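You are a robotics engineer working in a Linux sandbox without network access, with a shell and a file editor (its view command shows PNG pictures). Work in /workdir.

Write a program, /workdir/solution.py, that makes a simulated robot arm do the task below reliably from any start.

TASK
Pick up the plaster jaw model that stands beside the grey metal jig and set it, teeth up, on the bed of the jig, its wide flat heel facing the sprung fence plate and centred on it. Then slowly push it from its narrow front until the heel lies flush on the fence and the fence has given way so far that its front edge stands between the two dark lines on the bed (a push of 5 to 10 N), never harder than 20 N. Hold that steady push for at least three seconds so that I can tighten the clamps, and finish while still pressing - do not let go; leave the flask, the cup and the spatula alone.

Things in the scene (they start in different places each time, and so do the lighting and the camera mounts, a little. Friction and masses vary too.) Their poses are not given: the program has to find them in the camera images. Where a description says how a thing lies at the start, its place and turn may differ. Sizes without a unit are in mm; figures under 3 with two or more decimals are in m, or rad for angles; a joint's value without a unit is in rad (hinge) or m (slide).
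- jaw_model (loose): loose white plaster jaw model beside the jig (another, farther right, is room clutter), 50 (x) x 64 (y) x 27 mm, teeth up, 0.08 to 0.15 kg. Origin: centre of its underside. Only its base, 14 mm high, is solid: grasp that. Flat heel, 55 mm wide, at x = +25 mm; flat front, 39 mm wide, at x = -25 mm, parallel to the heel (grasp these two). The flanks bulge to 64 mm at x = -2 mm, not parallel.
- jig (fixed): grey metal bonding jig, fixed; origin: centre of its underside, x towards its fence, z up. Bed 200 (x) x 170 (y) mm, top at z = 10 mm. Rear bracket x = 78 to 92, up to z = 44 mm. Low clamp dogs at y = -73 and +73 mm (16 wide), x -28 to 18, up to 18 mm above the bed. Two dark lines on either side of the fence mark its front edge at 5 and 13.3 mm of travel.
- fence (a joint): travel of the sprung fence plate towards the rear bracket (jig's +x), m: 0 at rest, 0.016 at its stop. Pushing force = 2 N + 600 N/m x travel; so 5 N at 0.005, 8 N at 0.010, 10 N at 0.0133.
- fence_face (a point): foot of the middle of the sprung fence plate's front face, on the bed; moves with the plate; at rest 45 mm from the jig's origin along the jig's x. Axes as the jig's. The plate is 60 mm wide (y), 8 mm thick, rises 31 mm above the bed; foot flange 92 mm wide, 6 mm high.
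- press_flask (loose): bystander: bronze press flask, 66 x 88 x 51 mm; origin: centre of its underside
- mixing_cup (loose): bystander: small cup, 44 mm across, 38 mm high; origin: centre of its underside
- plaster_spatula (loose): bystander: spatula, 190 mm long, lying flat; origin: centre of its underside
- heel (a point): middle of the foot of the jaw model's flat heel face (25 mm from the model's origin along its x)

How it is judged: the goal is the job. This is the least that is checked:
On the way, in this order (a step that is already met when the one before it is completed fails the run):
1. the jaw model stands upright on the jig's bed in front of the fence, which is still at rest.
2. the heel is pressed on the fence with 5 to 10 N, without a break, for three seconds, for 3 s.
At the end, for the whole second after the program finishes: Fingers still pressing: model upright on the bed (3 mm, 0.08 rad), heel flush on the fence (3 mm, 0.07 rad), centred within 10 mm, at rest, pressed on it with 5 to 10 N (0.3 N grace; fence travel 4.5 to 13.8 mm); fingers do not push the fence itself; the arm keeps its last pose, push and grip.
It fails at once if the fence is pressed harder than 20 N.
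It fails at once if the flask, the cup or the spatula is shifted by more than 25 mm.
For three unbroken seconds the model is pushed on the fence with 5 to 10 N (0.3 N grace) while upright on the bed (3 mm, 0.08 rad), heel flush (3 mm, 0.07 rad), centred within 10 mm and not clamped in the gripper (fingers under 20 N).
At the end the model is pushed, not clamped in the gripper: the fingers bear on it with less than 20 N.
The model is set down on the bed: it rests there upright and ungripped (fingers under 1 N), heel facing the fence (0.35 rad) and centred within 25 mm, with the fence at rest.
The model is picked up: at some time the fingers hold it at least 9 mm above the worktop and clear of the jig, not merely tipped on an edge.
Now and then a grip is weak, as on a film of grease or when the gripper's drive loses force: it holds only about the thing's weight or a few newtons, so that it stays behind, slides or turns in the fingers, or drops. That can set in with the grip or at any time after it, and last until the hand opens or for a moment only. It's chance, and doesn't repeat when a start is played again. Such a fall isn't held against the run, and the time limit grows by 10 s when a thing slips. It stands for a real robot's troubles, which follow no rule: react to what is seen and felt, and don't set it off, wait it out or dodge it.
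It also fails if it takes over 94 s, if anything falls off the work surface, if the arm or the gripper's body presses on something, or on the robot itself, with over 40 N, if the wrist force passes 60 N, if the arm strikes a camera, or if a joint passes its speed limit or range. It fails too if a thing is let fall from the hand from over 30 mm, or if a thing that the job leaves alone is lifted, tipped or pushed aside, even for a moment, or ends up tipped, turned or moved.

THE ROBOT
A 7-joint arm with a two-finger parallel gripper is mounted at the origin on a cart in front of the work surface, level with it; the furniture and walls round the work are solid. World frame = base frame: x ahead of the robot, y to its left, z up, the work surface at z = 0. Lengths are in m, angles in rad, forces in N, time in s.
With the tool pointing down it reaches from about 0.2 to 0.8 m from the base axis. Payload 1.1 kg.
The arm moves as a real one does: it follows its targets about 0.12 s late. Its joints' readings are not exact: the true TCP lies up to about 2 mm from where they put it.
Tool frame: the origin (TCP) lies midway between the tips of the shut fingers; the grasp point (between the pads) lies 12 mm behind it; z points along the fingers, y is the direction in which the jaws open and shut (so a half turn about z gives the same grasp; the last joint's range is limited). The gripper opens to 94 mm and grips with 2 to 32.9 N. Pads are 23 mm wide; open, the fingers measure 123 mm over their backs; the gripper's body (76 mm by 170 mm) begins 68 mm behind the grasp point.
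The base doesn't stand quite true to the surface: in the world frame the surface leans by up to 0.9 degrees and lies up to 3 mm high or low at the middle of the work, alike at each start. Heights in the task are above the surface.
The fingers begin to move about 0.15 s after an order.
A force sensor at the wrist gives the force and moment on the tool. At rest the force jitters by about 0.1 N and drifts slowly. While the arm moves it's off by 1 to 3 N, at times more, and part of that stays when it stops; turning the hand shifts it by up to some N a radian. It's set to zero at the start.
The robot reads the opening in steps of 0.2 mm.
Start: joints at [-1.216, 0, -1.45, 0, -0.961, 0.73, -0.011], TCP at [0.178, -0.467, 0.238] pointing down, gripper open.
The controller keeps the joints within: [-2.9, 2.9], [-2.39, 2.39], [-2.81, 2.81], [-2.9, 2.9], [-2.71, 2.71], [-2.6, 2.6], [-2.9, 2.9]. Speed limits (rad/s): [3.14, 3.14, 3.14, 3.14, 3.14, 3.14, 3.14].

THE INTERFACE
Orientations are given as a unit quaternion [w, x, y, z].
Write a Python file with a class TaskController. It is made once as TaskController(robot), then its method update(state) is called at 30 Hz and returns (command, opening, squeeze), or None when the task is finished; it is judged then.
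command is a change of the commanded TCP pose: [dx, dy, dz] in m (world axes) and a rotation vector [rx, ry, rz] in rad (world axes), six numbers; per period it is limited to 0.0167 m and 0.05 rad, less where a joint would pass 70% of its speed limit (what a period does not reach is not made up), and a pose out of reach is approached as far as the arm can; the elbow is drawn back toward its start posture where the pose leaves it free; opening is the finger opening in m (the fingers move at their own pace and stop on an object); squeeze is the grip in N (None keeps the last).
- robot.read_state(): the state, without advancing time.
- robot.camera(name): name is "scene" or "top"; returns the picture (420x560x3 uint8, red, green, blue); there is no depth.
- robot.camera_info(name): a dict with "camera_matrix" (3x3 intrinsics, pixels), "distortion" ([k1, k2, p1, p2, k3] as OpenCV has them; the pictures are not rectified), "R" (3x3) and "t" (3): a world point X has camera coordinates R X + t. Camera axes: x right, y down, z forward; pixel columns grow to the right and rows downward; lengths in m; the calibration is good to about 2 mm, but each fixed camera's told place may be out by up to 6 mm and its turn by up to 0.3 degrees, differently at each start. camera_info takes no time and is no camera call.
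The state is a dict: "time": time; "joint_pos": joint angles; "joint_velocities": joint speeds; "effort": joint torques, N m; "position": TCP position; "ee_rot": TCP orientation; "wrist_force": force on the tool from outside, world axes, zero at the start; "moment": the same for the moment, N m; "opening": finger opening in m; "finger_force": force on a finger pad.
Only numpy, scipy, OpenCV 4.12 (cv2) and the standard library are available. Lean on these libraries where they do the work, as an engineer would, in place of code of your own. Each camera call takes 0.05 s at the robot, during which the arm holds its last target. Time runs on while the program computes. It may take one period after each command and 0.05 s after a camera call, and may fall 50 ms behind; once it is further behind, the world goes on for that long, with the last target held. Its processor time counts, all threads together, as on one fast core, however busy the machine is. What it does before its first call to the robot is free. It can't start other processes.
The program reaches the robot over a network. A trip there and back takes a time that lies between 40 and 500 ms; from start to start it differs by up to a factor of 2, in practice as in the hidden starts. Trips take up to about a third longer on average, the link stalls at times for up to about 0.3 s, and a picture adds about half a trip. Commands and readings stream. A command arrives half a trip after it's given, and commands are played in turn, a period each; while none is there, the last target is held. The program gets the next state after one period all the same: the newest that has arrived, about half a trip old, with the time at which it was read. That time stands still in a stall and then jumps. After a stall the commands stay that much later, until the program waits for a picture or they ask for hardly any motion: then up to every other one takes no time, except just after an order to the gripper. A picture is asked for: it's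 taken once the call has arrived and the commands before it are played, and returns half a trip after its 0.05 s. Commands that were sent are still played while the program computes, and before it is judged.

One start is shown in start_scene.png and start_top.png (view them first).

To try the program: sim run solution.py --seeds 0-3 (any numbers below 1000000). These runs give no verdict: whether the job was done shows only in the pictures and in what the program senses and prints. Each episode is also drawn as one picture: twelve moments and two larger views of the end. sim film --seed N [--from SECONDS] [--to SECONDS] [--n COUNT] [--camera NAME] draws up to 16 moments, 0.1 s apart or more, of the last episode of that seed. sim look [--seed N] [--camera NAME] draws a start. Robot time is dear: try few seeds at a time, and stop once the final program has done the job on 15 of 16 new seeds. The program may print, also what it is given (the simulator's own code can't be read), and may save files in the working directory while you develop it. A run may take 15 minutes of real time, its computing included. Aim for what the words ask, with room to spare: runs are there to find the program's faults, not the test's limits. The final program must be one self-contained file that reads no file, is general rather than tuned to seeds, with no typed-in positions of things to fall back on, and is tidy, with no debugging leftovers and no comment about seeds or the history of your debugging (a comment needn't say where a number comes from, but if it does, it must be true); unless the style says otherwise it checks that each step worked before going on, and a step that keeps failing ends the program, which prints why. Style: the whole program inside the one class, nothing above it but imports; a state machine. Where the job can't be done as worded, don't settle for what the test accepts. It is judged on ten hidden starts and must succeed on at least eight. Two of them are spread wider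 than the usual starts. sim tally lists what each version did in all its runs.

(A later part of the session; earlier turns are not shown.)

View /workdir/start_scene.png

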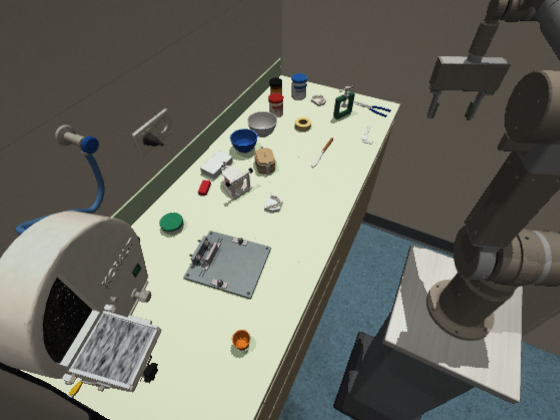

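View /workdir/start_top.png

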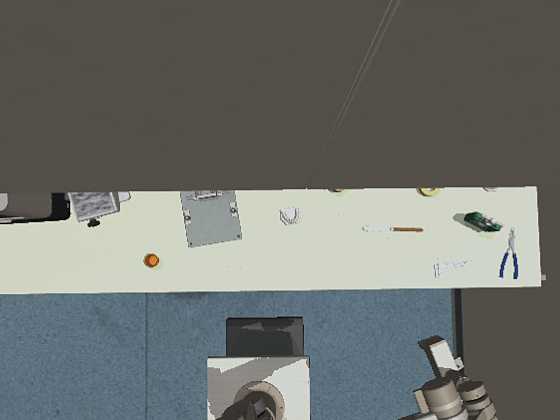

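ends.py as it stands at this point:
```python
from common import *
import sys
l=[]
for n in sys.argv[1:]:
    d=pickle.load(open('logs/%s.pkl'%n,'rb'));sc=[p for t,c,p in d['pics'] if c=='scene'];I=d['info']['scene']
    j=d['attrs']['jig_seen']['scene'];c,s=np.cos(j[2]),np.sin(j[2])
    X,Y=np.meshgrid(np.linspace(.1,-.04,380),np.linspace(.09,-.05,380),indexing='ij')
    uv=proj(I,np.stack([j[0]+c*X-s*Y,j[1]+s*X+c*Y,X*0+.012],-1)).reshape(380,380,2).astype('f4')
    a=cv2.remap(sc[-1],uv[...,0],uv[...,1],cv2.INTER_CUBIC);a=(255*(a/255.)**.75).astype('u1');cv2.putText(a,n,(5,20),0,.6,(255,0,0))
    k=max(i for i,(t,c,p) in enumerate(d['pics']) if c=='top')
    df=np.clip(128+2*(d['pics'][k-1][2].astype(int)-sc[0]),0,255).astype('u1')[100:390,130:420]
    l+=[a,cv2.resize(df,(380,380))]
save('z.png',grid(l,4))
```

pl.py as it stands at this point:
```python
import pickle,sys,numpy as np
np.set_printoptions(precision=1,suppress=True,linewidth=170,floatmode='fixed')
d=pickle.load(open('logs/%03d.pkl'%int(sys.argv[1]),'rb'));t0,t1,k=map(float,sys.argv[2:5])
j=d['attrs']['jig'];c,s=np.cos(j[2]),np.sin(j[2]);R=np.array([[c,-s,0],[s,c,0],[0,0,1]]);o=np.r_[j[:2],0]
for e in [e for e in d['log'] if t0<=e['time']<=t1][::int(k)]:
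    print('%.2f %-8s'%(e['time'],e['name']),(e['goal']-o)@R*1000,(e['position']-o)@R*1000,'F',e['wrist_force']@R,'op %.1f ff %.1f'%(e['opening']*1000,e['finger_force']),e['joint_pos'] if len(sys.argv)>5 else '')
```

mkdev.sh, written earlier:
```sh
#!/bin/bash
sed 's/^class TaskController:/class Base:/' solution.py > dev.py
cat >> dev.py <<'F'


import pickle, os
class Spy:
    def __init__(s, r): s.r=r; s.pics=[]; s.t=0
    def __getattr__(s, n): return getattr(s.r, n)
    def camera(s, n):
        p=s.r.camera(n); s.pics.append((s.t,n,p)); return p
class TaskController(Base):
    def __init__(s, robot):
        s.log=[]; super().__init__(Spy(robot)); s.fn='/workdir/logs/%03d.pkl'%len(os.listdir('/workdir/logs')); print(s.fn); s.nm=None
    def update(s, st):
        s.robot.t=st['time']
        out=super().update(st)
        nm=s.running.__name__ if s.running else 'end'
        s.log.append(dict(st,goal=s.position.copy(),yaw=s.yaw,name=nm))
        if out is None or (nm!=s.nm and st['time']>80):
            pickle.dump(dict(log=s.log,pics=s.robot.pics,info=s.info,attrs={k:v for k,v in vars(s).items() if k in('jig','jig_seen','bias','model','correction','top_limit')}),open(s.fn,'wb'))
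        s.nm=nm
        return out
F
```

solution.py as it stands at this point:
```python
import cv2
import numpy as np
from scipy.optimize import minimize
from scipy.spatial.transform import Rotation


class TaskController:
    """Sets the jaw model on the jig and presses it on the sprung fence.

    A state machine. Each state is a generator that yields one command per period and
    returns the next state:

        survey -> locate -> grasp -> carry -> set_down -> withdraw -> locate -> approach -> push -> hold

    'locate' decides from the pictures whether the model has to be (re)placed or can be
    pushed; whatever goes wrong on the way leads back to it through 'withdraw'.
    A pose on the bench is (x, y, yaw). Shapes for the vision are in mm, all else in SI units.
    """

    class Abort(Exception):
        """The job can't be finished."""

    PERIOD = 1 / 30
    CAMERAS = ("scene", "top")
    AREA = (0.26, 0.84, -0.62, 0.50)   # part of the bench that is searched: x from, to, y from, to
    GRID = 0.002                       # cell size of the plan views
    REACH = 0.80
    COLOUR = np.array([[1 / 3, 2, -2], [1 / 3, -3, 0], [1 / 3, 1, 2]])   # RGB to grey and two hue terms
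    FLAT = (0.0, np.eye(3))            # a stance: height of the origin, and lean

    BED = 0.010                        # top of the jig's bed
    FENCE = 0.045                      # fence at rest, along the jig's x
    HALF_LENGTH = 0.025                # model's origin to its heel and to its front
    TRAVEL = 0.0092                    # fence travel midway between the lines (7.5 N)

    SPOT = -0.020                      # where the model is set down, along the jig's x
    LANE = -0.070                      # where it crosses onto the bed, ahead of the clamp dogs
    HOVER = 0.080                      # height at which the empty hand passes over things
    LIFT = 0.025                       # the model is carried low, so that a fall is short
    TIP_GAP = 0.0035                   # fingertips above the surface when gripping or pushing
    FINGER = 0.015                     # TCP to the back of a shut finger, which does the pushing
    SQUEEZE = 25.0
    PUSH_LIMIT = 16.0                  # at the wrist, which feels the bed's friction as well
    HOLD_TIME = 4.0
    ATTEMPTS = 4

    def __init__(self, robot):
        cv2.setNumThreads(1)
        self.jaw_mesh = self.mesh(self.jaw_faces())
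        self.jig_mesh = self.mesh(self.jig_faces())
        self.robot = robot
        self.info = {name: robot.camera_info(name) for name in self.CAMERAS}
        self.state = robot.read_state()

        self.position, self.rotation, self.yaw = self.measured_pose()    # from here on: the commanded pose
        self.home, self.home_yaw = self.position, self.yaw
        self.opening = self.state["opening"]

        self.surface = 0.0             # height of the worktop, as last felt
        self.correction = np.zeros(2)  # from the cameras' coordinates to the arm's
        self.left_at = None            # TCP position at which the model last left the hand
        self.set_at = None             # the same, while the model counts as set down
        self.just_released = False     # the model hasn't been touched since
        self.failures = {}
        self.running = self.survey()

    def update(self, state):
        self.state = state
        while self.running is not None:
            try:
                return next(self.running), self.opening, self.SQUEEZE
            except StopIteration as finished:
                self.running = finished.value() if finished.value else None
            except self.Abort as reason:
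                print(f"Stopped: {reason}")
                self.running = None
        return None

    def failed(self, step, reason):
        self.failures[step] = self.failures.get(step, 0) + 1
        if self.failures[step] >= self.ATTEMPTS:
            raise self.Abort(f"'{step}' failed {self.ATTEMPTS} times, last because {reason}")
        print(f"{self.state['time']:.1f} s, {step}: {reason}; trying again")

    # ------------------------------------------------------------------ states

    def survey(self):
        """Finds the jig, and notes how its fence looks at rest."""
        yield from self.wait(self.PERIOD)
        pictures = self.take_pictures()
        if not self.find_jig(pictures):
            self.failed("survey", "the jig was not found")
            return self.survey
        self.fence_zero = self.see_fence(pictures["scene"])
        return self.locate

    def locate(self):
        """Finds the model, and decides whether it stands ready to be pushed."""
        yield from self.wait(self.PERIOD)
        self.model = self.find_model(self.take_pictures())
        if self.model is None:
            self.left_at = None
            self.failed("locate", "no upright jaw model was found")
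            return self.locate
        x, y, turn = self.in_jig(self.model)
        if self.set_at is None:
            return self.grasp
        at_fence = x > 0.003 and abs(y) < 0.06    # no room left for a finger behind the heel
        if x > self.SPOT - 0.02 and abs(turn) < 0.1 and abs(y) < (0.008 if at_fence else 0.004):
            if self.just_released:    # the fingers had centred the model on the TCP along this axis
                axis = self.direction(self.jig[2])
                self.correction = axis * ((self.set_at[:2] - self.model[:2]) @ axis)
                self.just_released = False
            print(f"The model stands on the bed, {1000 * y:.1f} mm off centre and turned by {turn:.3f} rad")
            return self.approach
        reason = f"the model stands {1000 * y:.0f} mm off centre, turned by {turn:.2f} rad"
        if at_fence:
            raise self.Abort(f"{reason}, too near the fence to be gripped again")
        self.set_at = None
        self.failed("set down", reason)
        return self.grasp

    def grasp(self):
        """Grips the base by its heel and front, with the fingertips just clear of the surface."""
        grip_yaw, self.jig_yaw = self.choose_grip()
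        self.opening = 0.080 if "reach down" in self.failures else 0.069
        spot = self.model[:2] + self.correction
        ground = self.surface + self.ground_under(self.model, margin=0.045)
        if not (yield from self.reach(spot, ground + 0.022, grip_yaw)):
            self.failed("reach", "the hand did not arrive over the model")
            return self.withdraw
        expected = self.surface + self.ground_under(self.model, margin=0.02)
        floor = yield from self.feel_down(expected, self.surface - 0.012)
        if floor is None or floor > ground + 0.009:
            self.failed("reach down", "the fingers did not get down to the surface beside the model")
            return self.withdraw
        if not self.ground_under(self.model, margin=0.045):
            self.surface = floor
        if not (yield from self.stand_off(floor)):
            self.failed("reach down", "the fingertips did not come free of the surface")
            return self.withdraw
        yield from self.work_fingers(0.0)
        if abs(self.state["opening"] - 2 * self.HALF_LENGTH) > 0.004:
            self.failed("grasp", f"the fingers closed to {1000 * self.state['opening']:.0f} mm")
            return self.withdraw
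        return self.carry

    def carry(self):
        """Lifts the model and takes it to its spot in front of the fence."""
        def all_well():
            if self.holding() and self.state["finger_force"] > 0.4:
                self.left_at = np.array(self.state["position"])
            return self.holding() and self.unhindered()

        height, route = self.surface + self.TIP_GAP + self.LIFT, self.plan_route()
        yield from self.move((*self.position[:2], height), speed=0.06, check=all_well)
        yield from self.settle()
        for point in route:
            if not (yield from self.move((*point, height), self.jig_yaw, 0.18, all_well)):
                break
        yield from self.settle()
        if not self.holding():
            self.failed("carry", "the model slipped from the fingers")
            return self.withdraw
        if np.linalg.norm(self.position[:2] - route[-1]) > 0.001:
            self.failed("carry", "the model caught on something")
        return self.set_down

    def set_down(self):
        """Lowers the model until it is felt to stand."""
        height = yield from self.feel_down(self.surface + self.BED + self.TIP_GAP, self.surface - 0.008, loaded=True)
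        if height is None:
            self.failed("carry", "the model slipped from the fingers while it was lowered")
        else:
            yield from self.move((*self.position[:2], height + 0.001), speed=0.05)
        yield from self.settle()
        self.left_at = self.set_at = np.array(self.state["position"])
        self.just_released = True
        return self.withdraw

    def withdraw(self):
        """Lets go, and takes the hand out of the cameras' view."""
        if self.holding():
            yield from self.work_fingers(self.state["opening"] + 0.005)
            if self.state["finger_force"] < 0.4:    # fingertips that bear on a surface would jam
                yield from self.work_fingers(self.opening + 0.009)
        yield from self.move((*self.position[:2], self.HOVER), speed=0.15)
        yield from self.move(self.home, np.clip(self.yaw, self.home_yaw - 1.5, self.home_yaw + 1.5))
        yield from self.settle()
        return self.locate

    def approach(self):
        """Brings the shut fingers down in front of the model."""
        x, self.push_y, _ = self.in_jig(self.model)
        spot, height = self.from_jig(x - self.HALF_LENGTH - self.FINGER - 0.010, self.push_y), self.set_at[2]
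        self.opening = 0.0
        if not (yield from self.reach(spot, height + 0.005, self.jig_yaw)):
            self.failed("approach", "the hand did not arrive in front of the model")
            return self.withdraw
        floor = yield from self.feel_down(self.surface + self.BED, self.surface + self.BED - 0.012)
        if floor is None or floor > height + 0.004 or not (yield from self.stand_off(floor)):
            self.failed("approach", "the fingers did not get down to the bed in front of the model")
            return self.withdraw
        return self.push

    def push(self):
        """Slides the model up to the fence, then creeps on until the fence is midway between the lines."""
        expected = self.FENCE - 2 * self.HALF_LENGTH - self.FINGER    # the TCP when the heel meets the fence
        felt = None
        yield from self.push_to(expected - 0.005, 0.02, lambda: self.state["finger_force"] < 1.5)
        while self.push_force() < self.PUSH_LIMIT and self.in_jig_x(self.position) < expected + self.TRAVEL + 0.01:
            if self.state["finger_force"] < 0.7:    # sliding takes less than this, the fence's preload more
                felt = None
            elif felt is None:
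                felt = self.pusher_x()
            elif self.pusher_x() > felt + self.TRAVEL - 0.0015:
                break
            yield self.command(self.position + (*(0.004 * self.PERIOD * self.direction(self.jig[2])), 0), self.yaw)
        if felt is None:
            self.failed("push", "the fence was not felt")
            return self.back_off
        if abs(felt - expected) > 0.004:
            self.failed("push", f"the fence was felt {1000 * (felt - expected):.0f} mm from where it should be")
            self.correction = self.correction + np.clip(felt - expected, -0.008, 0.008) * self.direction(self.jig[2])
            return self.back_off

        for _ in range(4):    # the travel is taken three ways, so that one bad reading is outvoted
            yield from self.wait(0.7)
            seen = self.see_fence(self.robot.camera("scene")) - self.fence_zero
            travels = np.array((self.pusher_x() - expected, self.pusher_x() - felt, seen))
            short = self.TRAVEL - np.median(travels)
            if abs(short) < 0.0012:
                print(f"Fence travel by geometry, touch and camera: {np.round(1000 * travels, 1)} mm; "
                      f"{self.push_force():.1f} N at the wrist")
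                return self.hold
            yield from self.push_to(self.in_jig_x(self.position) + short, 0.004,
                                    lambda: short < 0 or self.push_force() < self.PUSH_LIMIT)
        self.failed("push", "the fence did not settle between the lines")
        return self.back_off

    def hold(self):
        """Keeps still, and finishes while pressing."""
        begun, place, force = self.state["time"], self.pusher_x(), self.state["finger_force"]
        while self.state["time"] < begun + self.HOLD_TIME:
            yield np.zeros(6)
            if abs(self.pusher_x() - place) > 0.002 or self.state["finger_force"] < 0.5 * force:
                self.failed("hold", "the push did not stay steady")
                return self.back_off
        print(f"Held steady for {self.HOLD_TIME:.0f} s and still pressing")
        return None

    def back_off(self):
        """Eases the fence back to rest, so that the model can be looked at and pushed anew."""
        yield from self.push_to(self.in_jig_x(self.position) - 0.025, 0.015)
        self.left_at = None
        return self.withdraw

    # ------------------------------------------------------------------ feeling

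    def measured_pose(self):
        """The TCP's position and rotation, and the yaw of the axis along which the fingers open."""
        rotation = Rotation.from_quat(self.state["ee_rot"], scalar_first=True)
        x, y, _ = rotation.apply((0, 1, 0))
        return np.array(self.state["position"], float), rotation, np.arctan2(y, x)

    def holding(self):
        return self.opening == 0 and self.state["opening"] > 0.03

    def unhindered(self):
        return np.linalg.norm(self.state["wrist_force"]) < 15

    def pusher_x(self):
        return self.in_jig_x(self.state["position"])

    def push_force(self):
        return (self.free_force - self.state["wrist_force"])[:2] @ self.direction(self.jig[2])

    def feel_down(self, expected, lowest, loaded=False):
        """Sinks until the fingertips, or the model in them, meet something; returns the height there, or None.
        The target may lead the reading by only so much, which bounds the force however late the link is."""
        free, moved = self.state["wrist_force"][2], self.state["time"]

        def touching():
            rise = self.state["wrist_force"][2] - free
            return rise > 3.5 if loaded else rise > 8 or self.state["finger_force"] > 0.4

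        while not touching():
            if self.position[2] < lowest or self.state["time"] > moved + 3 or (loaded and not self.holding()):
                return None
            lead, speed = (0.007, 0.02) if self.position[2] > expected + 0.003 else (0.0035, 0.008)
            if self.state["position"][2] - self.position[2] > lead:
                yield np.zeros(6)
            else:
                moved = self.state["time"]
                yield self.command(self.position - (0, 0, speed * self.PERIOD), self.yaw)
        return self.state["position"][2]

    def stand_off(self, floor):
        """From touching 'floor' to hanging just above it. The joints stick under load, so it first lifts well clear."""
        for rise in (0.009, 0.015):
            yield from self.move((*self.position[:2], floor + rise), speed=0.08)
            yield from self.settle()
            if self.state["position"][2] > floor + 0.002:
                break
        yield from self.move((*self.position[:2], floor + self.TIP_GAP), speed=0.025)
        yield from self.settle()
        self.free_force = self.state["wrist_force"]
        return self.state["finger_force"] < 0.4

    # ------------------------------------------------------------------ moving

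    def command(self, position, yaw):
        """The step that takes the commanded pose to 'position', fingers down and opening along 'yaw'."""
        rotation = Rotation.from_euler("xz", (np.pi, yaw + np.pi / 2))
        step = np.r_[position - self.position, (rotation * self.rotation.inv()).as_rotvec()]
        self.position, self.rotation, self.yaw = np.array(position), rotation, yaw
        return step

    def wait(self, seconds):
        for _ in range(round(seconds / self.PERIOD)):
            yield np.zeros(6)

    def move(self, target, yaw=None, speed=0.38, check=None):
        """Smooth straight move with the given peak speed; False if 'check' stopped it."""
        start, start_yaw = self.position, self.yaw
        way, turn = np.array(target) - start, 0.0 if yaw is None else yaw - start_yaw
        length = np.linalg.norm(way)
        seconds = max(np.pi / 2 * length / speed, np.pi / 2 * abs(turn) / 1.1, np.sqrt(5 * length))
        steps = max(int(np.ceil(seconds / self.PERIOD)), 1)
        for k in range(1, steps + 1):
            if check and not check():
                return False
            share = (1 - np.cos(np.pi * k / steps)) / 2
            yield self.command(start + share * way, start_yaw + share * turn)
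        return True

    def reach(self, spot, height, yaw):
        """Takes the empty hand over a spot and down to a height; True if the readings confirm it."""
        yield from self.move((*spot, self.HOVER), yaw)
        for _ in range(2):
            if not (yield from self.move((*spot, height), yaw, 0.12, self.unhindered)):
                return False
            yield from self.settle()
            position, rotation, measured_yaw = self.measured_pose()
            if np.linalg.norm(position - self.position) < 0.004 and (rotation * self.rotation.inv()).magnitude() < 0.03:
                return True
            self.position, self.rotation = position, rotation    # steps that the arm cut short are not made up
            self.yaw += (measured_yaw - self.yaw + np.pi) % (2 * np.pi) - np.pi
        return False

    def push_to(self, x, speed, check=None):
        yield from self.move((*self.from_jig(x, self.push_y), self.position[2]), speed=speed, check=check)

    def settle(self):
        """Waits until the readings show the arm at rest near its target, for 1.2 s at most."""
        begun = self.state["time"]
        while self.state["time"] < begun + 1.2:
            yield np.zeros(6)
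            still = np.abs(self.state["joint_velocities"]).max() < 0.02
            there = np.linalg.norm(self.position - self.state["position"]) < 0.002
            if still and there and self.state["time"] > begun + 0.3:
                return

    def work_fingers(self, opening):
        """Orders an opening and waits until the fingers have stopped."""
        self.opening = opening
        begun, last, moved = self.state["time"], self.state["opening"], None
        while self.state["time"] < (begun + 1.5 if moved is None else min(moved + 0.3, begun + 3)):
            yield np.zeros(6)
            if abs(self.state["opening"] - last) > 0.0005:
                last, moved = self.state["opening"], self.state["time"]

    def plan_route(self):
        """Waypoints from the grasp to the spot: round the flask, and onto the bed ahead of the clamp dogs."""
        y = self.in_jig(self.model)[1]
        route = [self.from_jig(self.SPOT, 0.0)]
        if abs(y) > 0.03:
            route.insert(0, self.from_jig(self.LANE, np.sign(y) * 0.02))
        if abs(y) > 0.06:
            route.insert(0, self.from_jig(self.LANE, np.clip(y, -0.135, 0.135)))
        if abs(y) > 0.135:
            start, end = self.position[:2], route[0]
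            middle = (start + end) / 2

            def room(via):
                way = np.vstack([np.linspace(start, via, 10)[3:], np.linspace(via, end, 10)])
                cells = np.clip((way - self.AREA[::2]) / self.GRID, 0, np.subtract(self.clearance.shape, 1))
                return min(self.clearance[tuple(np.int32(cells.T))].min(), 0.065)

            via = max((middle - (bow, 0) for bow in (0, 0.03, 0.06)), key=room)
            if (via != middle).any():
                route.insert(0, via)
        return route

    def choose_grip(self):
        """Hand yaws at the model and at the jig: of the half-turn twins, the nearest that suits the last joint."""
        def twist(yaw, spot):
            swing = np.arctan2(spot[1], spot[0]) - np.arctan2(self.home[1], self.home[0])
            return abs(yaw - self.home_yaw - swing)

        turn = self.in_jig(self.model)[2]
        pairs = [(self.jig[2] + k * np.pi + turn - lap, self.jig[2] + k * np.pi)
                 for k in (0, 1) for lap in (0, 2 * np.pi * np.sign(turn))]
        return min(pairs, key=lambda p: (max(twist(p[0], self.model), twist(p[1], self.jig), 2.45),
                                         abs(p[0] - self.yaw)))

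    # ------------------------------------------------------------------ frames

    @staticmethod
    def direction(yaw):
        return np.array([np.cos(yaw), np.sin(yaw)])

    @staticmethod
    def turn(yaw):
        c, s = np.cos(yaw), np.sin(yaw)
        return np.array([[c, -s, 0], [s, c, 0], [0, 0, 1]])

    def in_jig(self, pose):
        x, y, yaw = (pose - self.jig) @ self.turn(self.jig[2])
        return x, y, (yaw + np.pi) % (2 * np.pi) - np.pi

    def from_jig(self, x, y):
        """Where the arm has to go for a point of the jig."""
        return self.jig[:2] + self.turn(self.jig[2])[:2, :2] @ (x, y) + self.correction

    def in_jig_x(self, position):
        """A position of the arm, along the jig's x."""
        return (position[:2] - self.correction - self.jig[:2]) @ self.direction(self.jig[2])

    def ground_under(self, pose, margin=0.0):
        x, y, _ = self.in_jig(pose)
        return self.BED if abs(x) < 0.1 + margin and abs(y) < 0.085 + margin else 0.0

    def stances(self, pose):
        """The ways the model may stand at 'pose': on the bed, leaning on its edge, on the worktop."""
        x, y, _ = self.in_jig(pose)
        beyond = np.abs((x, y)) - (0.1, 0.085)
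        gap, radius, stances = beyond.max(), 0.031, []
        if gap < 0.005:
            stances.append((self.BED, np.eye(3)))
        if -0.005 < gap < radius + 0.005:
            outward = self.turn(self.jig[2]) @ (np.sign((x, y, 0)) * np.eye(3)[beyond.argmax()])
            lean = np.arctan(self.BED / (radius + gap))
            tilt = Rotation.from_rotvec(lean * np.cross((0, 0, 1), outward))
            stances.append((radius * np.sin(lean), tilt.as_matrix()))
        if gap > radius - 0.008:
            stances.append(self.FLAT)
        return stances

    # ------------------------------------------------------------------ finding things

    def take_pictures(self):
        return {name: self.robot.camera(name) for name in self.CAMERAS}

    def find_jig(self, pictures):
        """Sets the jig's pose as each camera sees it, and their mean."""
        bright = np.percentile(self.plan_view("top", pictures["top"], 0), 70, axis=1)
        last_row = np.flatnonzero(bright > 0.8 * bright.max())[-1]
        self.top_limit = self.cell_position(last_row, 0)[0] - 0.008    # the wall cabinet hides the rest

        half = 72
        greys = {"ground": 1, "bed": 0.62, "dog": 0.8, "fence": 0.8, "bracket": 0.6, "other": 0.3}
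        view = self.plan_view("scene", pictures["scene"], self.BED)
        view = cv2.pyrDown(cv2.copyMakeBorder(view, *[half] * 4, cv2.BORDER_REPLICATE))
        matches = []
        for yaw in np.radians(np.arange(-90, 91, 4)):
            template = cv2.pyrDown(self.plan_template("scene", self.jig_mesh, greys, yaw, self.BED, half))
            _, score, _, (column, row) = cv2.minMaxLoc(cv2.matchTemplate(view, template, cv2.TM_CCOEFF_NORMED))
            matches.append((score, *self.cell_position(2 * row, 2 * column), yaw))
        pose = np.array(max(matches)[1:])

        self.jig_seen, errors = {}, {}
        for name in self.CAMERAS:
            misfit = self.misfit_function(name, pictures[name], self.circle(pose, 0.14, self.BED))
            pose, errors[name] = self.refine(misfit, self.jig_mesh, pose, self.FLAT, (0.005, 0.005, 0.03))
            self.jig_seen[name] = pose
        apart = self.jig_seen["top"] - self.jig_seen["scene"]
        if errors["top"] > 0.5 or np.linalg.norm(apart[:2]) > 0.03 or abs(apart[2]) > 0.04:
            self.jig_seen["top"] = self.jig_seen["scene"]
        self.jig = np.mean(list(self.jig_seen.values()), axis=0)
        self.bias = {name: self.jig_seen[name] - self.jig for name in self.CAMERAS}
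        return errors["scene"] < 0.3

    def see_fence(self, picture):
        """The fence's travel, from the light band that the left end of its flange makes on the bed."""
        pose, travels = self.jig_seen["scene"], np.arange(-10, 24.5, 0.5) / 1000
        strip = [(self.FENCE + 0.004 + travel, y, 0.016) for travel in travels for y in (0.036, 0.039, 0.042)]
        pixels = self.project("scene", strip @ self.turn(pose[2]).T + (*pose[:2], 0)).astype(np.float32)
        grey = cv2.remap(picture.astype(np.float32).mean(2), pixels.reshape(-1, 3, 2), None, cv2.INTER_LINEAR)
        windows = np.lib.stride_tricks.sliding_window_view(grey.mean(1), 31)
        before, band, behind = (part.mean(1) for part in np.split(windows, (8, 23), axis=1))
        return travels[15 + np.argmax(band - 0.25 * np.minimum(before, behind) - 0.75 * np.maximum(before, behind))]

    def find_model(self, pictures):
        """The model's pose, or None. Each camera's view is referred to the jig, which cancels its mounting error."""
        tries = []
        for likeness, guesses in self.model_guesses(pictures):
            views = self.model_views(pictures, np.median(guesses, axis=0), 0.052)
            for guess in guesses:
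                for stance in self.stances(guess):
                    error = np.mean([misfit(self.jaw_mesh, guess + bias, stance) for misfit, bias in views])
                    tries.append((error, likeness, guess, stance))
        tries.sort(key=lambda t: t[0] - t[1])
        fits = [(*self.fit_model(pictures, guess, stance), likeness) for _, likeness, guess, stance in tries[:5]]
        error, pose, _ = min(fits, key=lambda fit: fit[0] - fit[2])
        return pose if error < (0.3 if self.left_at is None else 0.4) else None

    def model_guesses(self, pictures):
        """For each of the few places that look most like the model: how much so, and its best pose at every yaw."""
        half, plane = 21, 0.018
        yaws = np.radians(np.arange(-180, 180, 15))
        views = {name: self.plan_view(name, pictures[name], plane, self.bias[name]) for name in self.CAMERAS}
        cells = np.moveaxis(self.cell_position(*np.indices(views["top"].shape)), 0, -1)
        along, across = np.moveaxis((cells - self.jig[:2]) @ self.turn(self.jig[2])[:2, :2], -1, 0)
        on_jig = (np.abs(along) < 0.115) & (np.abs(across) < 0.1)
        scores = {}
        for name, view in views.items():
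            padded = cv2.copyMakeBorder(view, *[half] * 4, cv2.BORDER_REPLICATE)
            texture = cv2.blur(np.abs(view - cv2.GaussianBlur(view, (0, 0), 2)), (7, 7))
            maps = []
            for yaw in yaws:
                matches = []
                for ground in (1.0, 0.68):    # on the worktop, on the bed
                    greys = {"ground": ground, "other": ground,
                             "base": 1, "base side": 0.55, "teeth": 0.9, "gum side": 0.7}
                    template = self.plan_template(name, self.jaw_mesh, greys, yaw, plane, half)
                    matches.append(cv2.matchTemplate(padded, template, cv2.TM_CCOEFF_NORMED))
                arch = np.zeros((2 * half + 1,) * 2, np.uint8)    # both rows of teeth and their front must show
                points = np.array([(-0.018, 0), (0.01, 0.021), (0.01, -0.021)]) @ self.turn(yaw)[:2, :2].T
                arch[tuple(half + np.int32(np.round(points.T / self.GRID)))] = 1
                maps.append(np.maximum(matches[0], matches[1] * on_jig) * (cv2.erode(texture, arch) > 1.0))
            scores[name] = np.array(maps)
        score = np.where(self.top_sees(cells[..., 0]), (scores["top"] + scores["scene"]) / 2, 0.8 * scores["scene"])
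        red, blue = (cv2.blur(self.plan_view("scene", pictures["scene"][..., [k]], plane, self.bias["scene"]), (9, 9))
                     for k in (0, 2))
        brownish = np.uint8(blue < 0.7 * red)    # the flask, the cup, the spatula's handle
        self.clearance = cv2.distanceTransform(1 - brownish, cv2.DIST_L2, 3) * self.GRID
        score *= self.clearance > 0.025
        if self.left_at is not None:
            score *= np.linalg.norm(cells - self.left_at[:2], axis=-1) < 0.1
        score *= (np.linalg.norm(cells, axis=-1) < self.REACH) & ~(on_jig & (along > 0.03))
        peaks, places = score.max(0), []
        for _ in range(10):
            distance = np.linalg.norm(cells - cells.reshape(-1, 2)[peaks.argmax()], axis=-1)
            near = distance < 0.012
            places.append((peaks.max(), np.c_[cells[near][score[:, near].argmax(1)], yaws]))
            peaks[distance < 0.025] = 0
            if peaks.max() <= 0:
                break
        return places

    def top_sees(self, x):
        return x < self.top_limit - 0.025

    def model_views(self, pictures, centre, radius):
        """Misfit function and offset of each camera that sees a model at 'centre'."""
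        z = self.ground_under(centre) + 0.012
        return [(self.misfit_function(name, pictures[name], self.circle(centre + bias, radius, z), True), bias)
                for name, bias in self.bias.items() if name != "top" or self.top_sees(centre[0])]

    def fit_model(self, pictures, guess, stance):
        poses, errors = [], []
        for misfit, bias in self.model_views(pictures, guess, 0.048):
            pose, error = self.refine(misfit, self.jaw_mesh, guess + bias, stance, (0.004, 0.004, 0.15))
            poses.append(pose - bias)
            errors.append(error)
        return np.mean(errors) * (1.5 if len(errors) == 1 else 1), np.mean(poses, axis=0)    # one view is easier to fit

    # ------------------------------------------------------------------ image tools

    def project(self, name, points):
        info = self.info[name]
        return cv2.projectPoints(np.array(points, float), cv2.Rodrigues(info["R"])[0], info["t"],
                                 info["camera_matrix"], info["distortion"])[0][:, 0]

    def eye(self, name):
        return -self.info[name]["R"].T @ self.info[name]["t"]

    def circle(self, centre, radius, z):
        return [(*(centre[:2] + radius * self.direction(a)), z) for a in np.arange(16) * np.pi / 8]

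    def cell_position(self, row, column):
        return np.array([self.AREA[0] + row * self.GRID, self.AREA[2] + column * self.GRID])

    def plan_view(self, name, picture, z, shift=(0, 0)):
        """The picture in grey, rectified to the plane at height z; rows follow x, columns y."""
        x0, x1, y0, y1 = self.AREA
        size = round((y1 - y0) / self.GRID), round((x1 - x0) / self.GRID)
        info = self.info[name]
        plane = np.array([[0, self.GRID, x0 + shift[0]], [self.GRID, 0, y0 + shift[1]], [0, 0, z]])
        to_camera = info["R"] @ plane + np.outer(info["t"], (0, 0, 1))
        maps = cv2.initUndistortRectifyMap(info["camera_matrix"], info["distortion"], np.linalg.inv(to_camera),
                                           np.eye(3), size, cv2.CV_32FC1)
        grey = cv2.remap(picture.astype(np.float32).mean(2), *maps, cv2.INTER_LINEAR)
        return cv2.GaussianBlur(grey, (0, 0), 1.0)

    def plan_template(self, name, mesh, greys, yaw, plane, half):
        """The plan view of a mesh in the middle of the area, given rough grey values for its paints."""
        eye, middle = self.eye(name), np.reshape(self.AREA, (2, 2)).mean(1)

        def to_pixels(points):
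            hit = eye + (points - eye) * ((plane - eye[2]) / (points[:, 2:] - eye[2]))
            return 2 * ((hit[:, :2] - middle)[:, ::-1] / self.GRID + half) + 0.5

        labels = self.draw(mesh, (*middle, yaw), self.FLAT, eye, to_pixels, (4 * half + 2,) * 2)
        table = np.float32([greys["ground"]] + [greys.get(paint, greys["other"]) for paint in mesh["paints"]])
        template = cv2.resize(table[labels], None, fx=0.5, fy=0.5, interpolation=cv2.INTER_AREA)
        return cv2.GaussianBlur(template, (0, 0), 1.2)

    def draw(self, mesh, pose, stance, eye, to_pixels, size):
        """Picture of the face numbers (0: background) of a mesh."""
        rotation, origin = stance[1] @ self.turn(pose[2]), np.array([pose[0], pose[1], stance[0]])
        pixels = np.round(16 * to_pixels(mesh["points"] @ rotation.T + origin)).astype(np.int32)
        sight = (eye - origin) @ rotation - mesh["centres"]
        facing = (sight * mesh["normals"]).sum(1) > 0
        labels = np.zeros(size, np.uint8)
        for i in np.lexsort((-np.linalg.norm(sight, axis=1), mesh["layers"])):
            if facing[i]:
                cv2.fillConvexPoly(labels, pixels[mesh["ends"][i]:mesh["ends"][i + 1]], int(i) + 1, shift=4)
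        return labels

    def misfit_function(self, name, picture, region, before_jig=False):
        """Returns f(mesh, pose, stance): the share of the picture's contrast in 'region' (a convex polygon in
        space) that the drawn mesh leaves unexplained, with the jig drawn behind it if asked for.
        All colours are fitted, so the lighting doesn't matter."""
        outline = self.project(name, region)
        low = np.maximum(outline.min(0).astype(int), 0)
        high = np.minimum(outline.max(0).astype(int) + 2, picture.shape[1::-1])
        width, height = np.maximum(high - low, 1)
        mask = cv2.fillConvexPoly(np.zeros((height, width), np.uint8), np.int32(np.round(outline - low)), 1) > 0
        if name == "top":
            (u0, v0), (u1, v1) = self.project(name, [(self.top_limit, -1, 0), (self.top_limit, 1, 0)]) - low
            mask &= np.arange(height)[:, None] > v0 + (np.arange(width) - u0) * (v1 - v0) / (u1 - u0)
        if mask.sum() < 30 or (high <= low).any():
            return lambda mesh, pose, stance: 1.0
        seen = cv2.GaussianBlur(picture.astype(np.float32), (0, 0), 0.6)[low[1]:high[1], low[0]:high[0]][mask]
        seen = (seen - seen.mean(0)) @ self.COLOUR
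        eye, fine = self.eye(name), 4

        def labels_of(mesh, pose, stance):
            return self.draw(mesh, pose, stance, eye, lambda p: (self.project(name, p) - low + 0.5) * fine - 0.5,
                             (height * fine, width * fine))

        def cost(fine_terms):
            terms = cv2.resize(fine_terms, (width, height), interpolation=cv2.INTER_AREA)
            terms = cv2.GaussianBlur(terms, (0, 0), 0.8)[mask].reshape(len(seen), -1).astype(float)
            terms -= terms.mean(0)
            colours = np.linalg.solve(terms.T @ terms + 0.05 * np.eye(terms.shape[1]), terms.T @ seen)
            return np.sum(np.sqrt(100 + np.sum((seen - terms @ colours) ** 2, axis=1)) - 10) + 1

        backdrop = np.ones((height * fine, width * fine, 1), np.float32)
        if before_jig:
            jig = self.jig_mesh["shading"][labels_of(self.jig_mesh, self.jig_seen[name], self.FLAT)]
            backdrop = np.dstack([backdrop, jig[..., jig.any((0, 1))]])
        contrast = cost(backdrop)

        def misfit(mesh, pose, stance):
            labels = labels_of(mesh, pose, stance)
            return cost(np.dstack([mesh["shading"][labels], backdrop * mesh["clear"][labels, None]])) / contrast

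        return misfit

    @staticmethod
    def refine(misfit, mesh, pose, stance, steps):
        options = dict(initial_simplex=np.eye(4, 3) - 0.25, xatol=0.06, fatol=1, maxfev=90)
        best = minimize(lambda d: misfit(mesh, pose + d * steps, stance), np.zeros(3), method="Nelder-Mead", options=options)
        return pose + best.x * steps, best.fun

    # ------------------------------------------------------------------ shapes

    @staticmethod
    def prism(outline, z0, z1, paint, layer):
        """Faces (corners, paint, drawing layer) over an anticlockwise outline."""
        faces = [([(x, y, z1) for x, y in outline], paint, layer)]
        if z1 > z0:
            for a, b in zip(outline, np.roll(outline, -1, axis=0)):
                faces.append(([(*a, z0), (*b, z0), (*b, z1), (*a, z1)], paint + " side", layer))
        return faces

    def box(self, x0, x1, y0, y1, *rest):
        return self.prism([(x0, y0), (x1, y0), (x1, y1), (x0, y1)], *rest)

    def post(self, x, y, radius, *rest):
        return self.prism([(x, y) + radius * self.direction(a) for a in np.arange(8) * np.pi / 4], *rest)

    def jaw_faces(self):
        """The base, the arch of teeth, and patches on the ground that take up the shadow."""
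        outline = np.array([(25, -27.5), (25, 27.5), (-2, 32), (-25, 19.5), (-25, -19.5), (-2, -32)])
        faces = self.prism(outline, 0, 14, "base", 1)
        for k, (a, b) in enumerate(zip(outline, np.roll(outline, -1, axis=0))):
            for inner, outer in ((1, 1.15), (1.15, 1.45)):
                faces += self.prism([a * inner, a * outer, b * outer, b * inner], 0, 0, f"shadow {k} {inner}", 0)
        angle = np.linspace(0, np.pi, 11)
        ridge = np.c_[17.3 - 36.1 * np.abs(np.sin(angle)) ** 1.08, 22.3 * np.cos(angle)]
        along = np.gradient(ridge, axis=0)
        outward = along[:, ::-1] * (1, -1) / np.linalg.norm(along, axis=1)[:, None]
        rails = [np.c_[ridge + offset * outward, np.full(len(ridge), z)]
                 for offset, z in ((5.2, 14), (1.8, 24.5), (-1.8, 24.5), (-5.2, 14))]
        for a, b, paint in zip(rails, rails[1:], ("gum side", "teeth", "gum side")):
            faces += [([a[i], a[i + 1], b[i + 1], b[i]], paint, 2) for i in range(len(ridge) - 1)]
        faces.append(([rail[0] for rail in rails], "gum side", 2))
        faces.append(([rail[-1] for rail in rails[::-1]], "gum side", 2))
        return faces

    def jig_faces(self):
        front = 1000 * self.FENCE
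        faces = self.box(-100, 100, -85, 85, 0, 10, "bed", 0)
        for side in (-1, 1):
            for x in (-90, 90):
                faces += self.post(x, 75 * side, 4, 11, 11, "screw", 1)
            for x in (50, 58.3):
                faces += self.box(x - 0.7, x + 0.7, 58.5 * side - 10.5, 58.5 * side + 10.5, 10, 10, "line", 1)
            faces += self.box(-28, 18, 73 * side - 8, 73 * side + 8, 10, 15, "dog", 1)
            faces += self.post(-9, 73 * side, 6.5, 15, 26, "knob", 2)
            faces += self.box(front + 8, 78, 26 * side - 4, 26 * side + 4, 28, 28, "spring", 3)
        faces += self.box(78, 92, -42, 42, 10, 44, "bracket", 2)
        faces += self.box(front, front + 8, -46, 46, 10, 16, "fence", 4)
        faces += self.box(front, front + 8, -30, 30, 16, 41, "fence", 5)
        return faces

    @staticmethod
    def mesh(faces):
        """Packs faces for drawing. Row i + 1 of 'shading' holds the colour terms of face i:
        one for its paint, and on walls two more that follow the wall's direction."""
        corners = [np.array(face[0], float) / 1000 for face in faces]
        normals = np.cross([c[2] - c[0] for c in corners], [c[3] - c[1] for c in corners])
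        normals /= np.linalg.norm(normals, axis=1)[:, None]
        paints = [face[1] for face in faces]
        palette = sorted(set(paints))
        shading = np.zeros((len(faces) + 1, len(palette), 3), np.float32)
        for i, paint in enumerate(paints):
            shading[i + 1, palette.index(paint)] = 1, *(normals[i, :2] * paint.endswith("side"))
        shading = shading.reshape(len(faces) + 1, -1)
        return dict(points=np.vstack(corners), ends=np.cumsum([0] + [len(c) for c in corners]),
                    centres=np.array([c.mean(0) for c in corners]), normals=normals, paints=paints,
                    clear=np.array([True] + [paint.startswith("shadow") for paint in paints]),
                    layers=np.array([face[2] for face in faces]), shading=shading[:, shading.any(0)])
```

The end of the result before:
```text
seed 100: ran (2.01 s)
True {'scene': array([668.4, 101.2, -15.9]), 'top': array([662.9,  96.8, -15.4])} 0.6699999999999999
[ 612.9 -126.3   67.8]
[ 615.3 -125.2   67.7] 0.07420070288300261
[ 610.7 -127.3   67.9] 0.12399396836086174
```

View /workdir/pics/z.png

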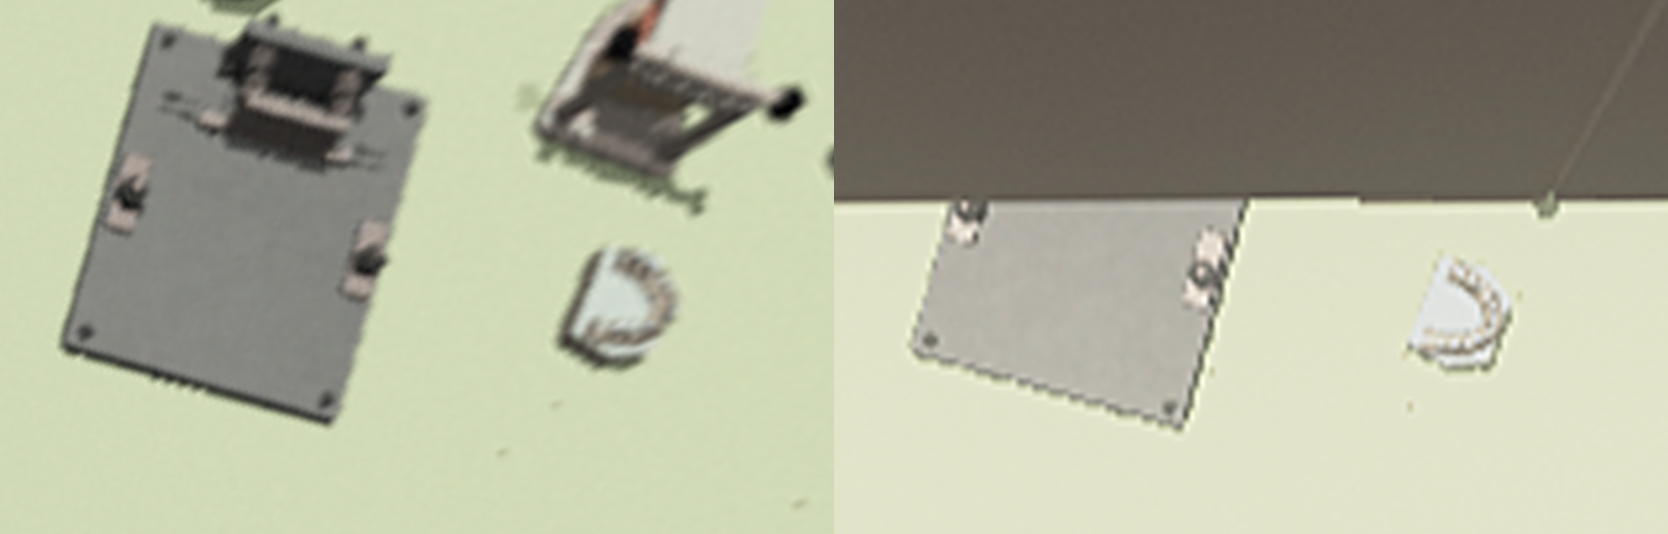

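```bash
cd /workdir; python3 - <<'E'
s=open('solution.py').read()
def rep(a,b):
    global s
    assert s.count(a)==1,a
    s=s.replace(a,b)
def between(a,b,new):
    global s
    i=s.index(a);j=s.index(b,i);s=s[:i]+new+s[j:]
rep("SPOT = -0.020","SPOT = -0.025")
rep("    LIFT = ","    TALL = 0.058                       # just above the flask, the fence and its bracket\n    LIFT = ")
rep("    SQUEEZE = 25.0\n","    SPAN = 0.069                       # opening with which the fingers go down beside the model\n    SQUEEZE = 25.0\n")
rep("        self.failures = {}\n","        self.span = self.SPAN\n        self.failures = {}\n")
between("        at_fence = x >","            print(f\"The model stands",'''        shift, axis = self.set_at[:2] - self.model[:2], self.direction(self.jig[2])
        if self.just_released and abs(turn) < 0.1 and abs(shift @ axis) < 0.018:
            self.correction = axis * (shift @ axis)    # along this axis the fingers centred the model on the TCP
            self.span = self.SPAN
        self.just_released = False
        at_fence = x > -0.007 and abs(y) < 0.06    # no room left for a finger behind the heel
        if x > self.SPOT - 0.02 and abs(turn) < 0.1 and abs(y) < (0.008 if at_fence else 0.004):
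''')
between('        self.opening = 0.080 if',"        if not self.ground_under(self.model, margin=0.045):",'''        self.opening = self.span
        spot = self.model[:2] + self.correction
        ground = self.surface + self.ground_under(self.model, margin=0.045)
        crowded = self.ground_under(self.model) or self.room_at([self.model[:2]]) < 0.075
        if not (yield from self.reach(spot, self.TALL if crowded else ground + 0.022, grip_yaw)):
            self.failed("reach", "the hand did not arrive over the model")
            return self.withdraw
        expected = self.surface + self.ground_under(self.model, margin=0.02)
        floor = yield from self.feel_down(expected, self.surface - 0.012)
        if floor is None:
            self.failed("reach", "no surface was felt beside the model")
            return self.withdraw
        if floor > ground + 0.009:
            on_model = floor < ground + 0.021
            self.failed("reach", f"a finger came down on {'the model' if on_model else 'something beside the model'}")
            self.span = min(self.span + 0.013, 0.092) if on_model else self.span - 0.006
            yield from self.move((*spot, self.HOVER), speed=0.15)
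            yield from self.settle()
            return self.grasp if self.failures["reach"] == 1 else self.withdraw
''')
rep('self.failed("reach down", "the fingertips','self.failed("reach", "the fingertips')
between("            def room(via):","            via = max(",'''            def room(via):
                way = np.vstack([np.linspace(start, via, 10)[3:], np.linspace(via, end, 10)])
                return min(self.room_at(way), 0.065)

''')
rep('''    def stances(self''','''    def room_at(self, points):
        """The least distance from these points to a bystander, as last seen."""
        cells = np.clip(np.subtract(points, self.AREA[::2]) / self.GRID, 0, np.subtract(self.clearance.shape, 1))
        return self.clearance[tuple(np.int32(cells.T))].min()

    def stances(self''')
rep('''        best = minimize(lambda d: misfit(mesh, pose + d * steps, stance), np.zeros(3), method="Nelder-Mead", options=options)''','''        best = minimize(lambda d: misfit(mesh, pose + d * steps, stance), np.zeros(3),
                        method="Nelder-Mead", options=options)''')
open('solution.py','w').write(s)
E
./mkdev.sh; sim run dev.py --seeds 100
```

```text
seed 100: ran (50.76 s, 2.17 s of it while the program computed)
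  peaks (forces smoothed over 0.04 s; joint_speed as a share of its limit): {'wrist_N': 12.92, 'joint_speed': 0.38}
  printed:
    /workdir/logs/65489.pkl
    7.2 s, reach: a finger came down on the model; trying again
    The model stands on the bed, -3.4 mm off centre and turned by -0.000 rad
    Fence travel by geometry, touch and camera: [8.5 8.9 9.5] mm; 9.8 N at the wrist
    Held steady for 4 s and still pressing
seed 100 drawn, picture: /workdir/pics/film_37_100.png
1 run
```

```bash
cd /workdir; python3 ends.py 65489 24802; python3 pl.py 65489 6 13 6; python3 -c "
import pickle;print(pickle.load(open('logs/65489.pkl','rb'))['attrs'])"
```

View /workdir/pics/z.png

```text
6.03 grasp    [  10.1 -230.8   22.3] [  12.3 -230.7   54.0] F [0.3 0.1 1.1] op 69.0 ff 0.0 
6.22 grasp    [  10.1 -230.8   22.0] [  10.2 -230.9   31.3] F [ 0.2  0.6 -0.1] op 69.0 ff 0.0 
6.43 grasp    [  10.1 -230.8   20.7] [  10.0 -230.9   22.7] F [0.0 0.1 0.0] op 69.0 ff 0.0 
6.63 grasp    [  10.1 -230.8   16.7] [  10.5 -230.9   22.7] F [0.1 0.2 0.2] op 69.0 ff 0.0 
6.83 grasp    [  10.1 -230.8   14.0] [  11.0 -230.8   21.6] F [0.0 0.1 0.2] op 69.0 ff 0.0 
7.01 grasp    [  10.1 -230.8   10.7] [  10.3 -230.9   17.2] F [0.1 0.5 0.2] op 69.0 ff 0.0 
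7.22 grasp    [  10.1 -230.8   11.6] [  10.3 -230.9   15.2] F [-1.4  0.2  5.6] op 69.0 ff 2.5 
7.42 grasp    [  10.1 -230.8   32.4] [  10.5 -231.1   10.8] F [0.1 0.9 0.5] op 69.0 ff 0.3 
7.62 grasp    [  10.1 -230.8   60.7] [   9.8 -231.2    9.8] F [ 1.1 -0.0 -0.4] op 69.0 ff 0.1 
7.83 grasp    [  10.1 -230.8   78.7] [   6.5 -231.4   31.2] F [ 0.3 -0.3 -0.1] op 69.0 ff 0.0 
8.03 grasp    [  10.1 -230.8   80.0] [  10.6 -231.1   65.2] F [-0.3  0.7  0.5] op 69.0 ff 0.0 
8.20 grasp    [  10.1 -230.8   80.0] [  11.0 -231.1   79.8] F [0.2 0.0 0.3] op 69.0 ff 0.0 
8.40 grasp    [  10.1 -230.8   75.8] [  10.3 -231.1   80.8] F [0.2 0.2 0.1] op 69.0 ff 0.0 
8.62 grasp    [  10.1 -230.8   56.9] [  10.3 -231.1   80.8] F [ 0.2  0.2 -0.0] op 69.0 ff 0.0 
8.82 grasp    [  10.1 -230.8   34.3] [  12.5 -231.0   80.4] F [ 0.1 -0.4  0.6] op 81.3 ff 0.0 
9.03 grasp    [  10.1 -230.8   22.3] [  11.9 -231.0   55.8] F [ 0.2 -0.7  0.9] op 81.9 ff 0.0 
9.23 grasp    [  10.1 -230.8   22.0] [   9.9 -231.2   31.3] F [-0.0  0.0 -0.2] op 81.9 ff 0.0 
9.43 grasp    [  10.1 -230.8   21.3] [   9.9 -231.1   22.9] F [0.2 0.1 0.1] op 81.9 ff 0.0 
9.63 grasp    [  10.1 -230.8   17.3] [  10.4 -231.1   22.9] F [0.2 0.1 0.2] op 81.9 ff 0.0 
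9.81 grasp    [  10.1 -230.8   15.3] [  10.9 -231.1   22.7] F [0.1 0.2 0.3] op 81.9 ff 0.0 
10.01 grasp    [  10.1 -230.8   11.3] [  10.3 -231.1   17.8] F [0.1 0.1 0.2] op 81.9 ff 0.0 
10.23 grasp    [  10.1 -230.8    8.0] [  10.5 -231.1   15.2] F [-0.1  0.2  0.0] op 81.9 ff 0.0 
10.43 grasp    [  10.1 -230.8    4.0] [  10.3 -231.1   11.5] F [-0.0  0.1  0.4] op 81.9 ff 0.0 
10.62 grasp    [  10.1 -230.8    2.7] [  10.3 -231.1    7.9] F [-0.0  0.3  0.2] op 81.9 ff 0.0 
10.83 grasp    [  10.1 -230.8    1.6] [  10.3 -231.1    4.1] F [0.3 0.1 0.1] op 81.9 ff 0.0 
11.03 grasp    [  10.1 -230.8    0.0] [  10.1 -231.1    3.3] F [0.0 0.2 0.3] op 81.9 ff 0.0 
11.22 grasp    [  10.1 -230.8    3.6] [  10.7 -231.1    3.2] F [-2.1 -0.3  7.7] op 81.9 ff 3.8 
11.43 grasp    [  10.1 -230.8   12.2] [  10.7 -231.1    3.2] F [-2.7 -0.5 11.8] op 81.9 ff 5.9 
11.61 grasp    [  10.1 -230.8   12.2] [  10.6 -231.1    3.2] F [0.6 0.0 5.1] op 81.9 ff 2.5 
11.83 grasp    [  10.1 -230.8   12.2] [   7.2 -231.3    5.8] F [-0.4  0.4 -0.0] op 81.9 ff 0.0 
12.03 grasp    [  10.1 -230.8   12.2] [   9.1 -231.2   10.3] F [ 0.0  0.3 -0.1] op 81.9 ff 0.0 
12.22 grasp    [  10.1 -230.8    9.1] [  10.1 -231.1   12.3] F [-0.1  0.1 -0.0] op 81.9 ff 0.0 
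12.43 grasp    [  10.1 -230.8    6.7] [  10.3 -231.1   12.7] F [0.0 0.1 0.1] op 81.9 ff 0.0 
12.63 grasp    [  10.1 -230.8    6.7] [  10.7 -231.1   12.7] F [ 0.1  0.5 -0.1] op 81.9 ff 0.0 
12.83 grasp    [  10.1 -230.8    6.7] [  11.9 -231.0   12.5] F [-0.0  0.2  0.0] op 81.9 ff 0.0 
{'correction': array([-0.00191767,  0.0005364 ]), 'top_limit': np.float64(0.6699999999999999), 'jig_seen': {'scene': array([ 0.66840443,  0.10118777, -0.27686487]), 'top': array([ 0.66288971,  0.09682541, -0.26862656])}, 'jig': array([ 0.66564707,  0.09900659, -0.27274571]), 'bias': {'scene': array([ 0.00275736,  0.00218118, -0.00411916]), 'top': array([-0.00275736, -0.00218118,  0.00411916])}, 'model': array([ 0.64338686,  0.10168292, -0.27276869])}
```

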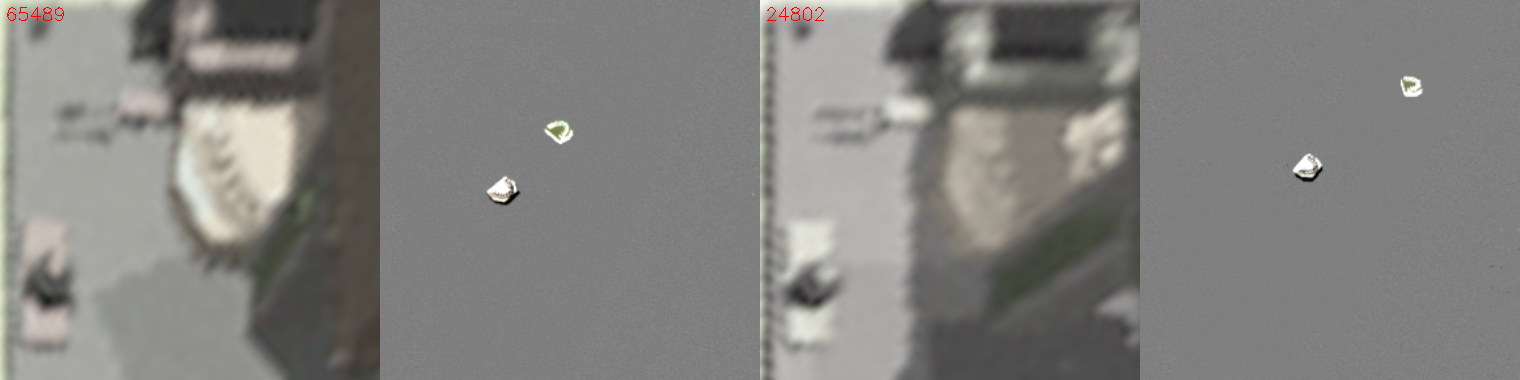

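```bash
cd /workdir; sed 's/^class TaskController(Base):/class Dev(Base):/' dev.py > drop.py; cat >> drop.py <<'F'
class TaskController(Dev):
    def plan_route(s):
        r=super().plan_route()
        if 'set down' not in s.failures: r[-1]=r[-1]+0.009*s.direction(s.jig[2]+np.pi/2)
        return r
F
sim run drop.py --seeds 17
```

```text
seed 17: ran (68.43 s, 4.29 s of it while the program computed)
  peaks (forces smoothed over 0.04 s; joint_speed as a share of its limit): {'wrist_N': 13.41, 'joint_speed': 0.31}
  printed:
    /workdir/logs/23848.pkl
    23.1 s, set down: the model stands 10 mm off centre, turned by 0.01 rad; trying again
    The model stands on the bed, 0.0 mm off centre and turned by -0.001 rad
    Fence travel by geometry, touch and camera: [8.2 8.6 8. ] mm; 9.3 N at the wrist
    Held steady for 4 s and still pressing
seed 17 drawn, picture: /workdir/pics/film_38_17.png
1 run
```

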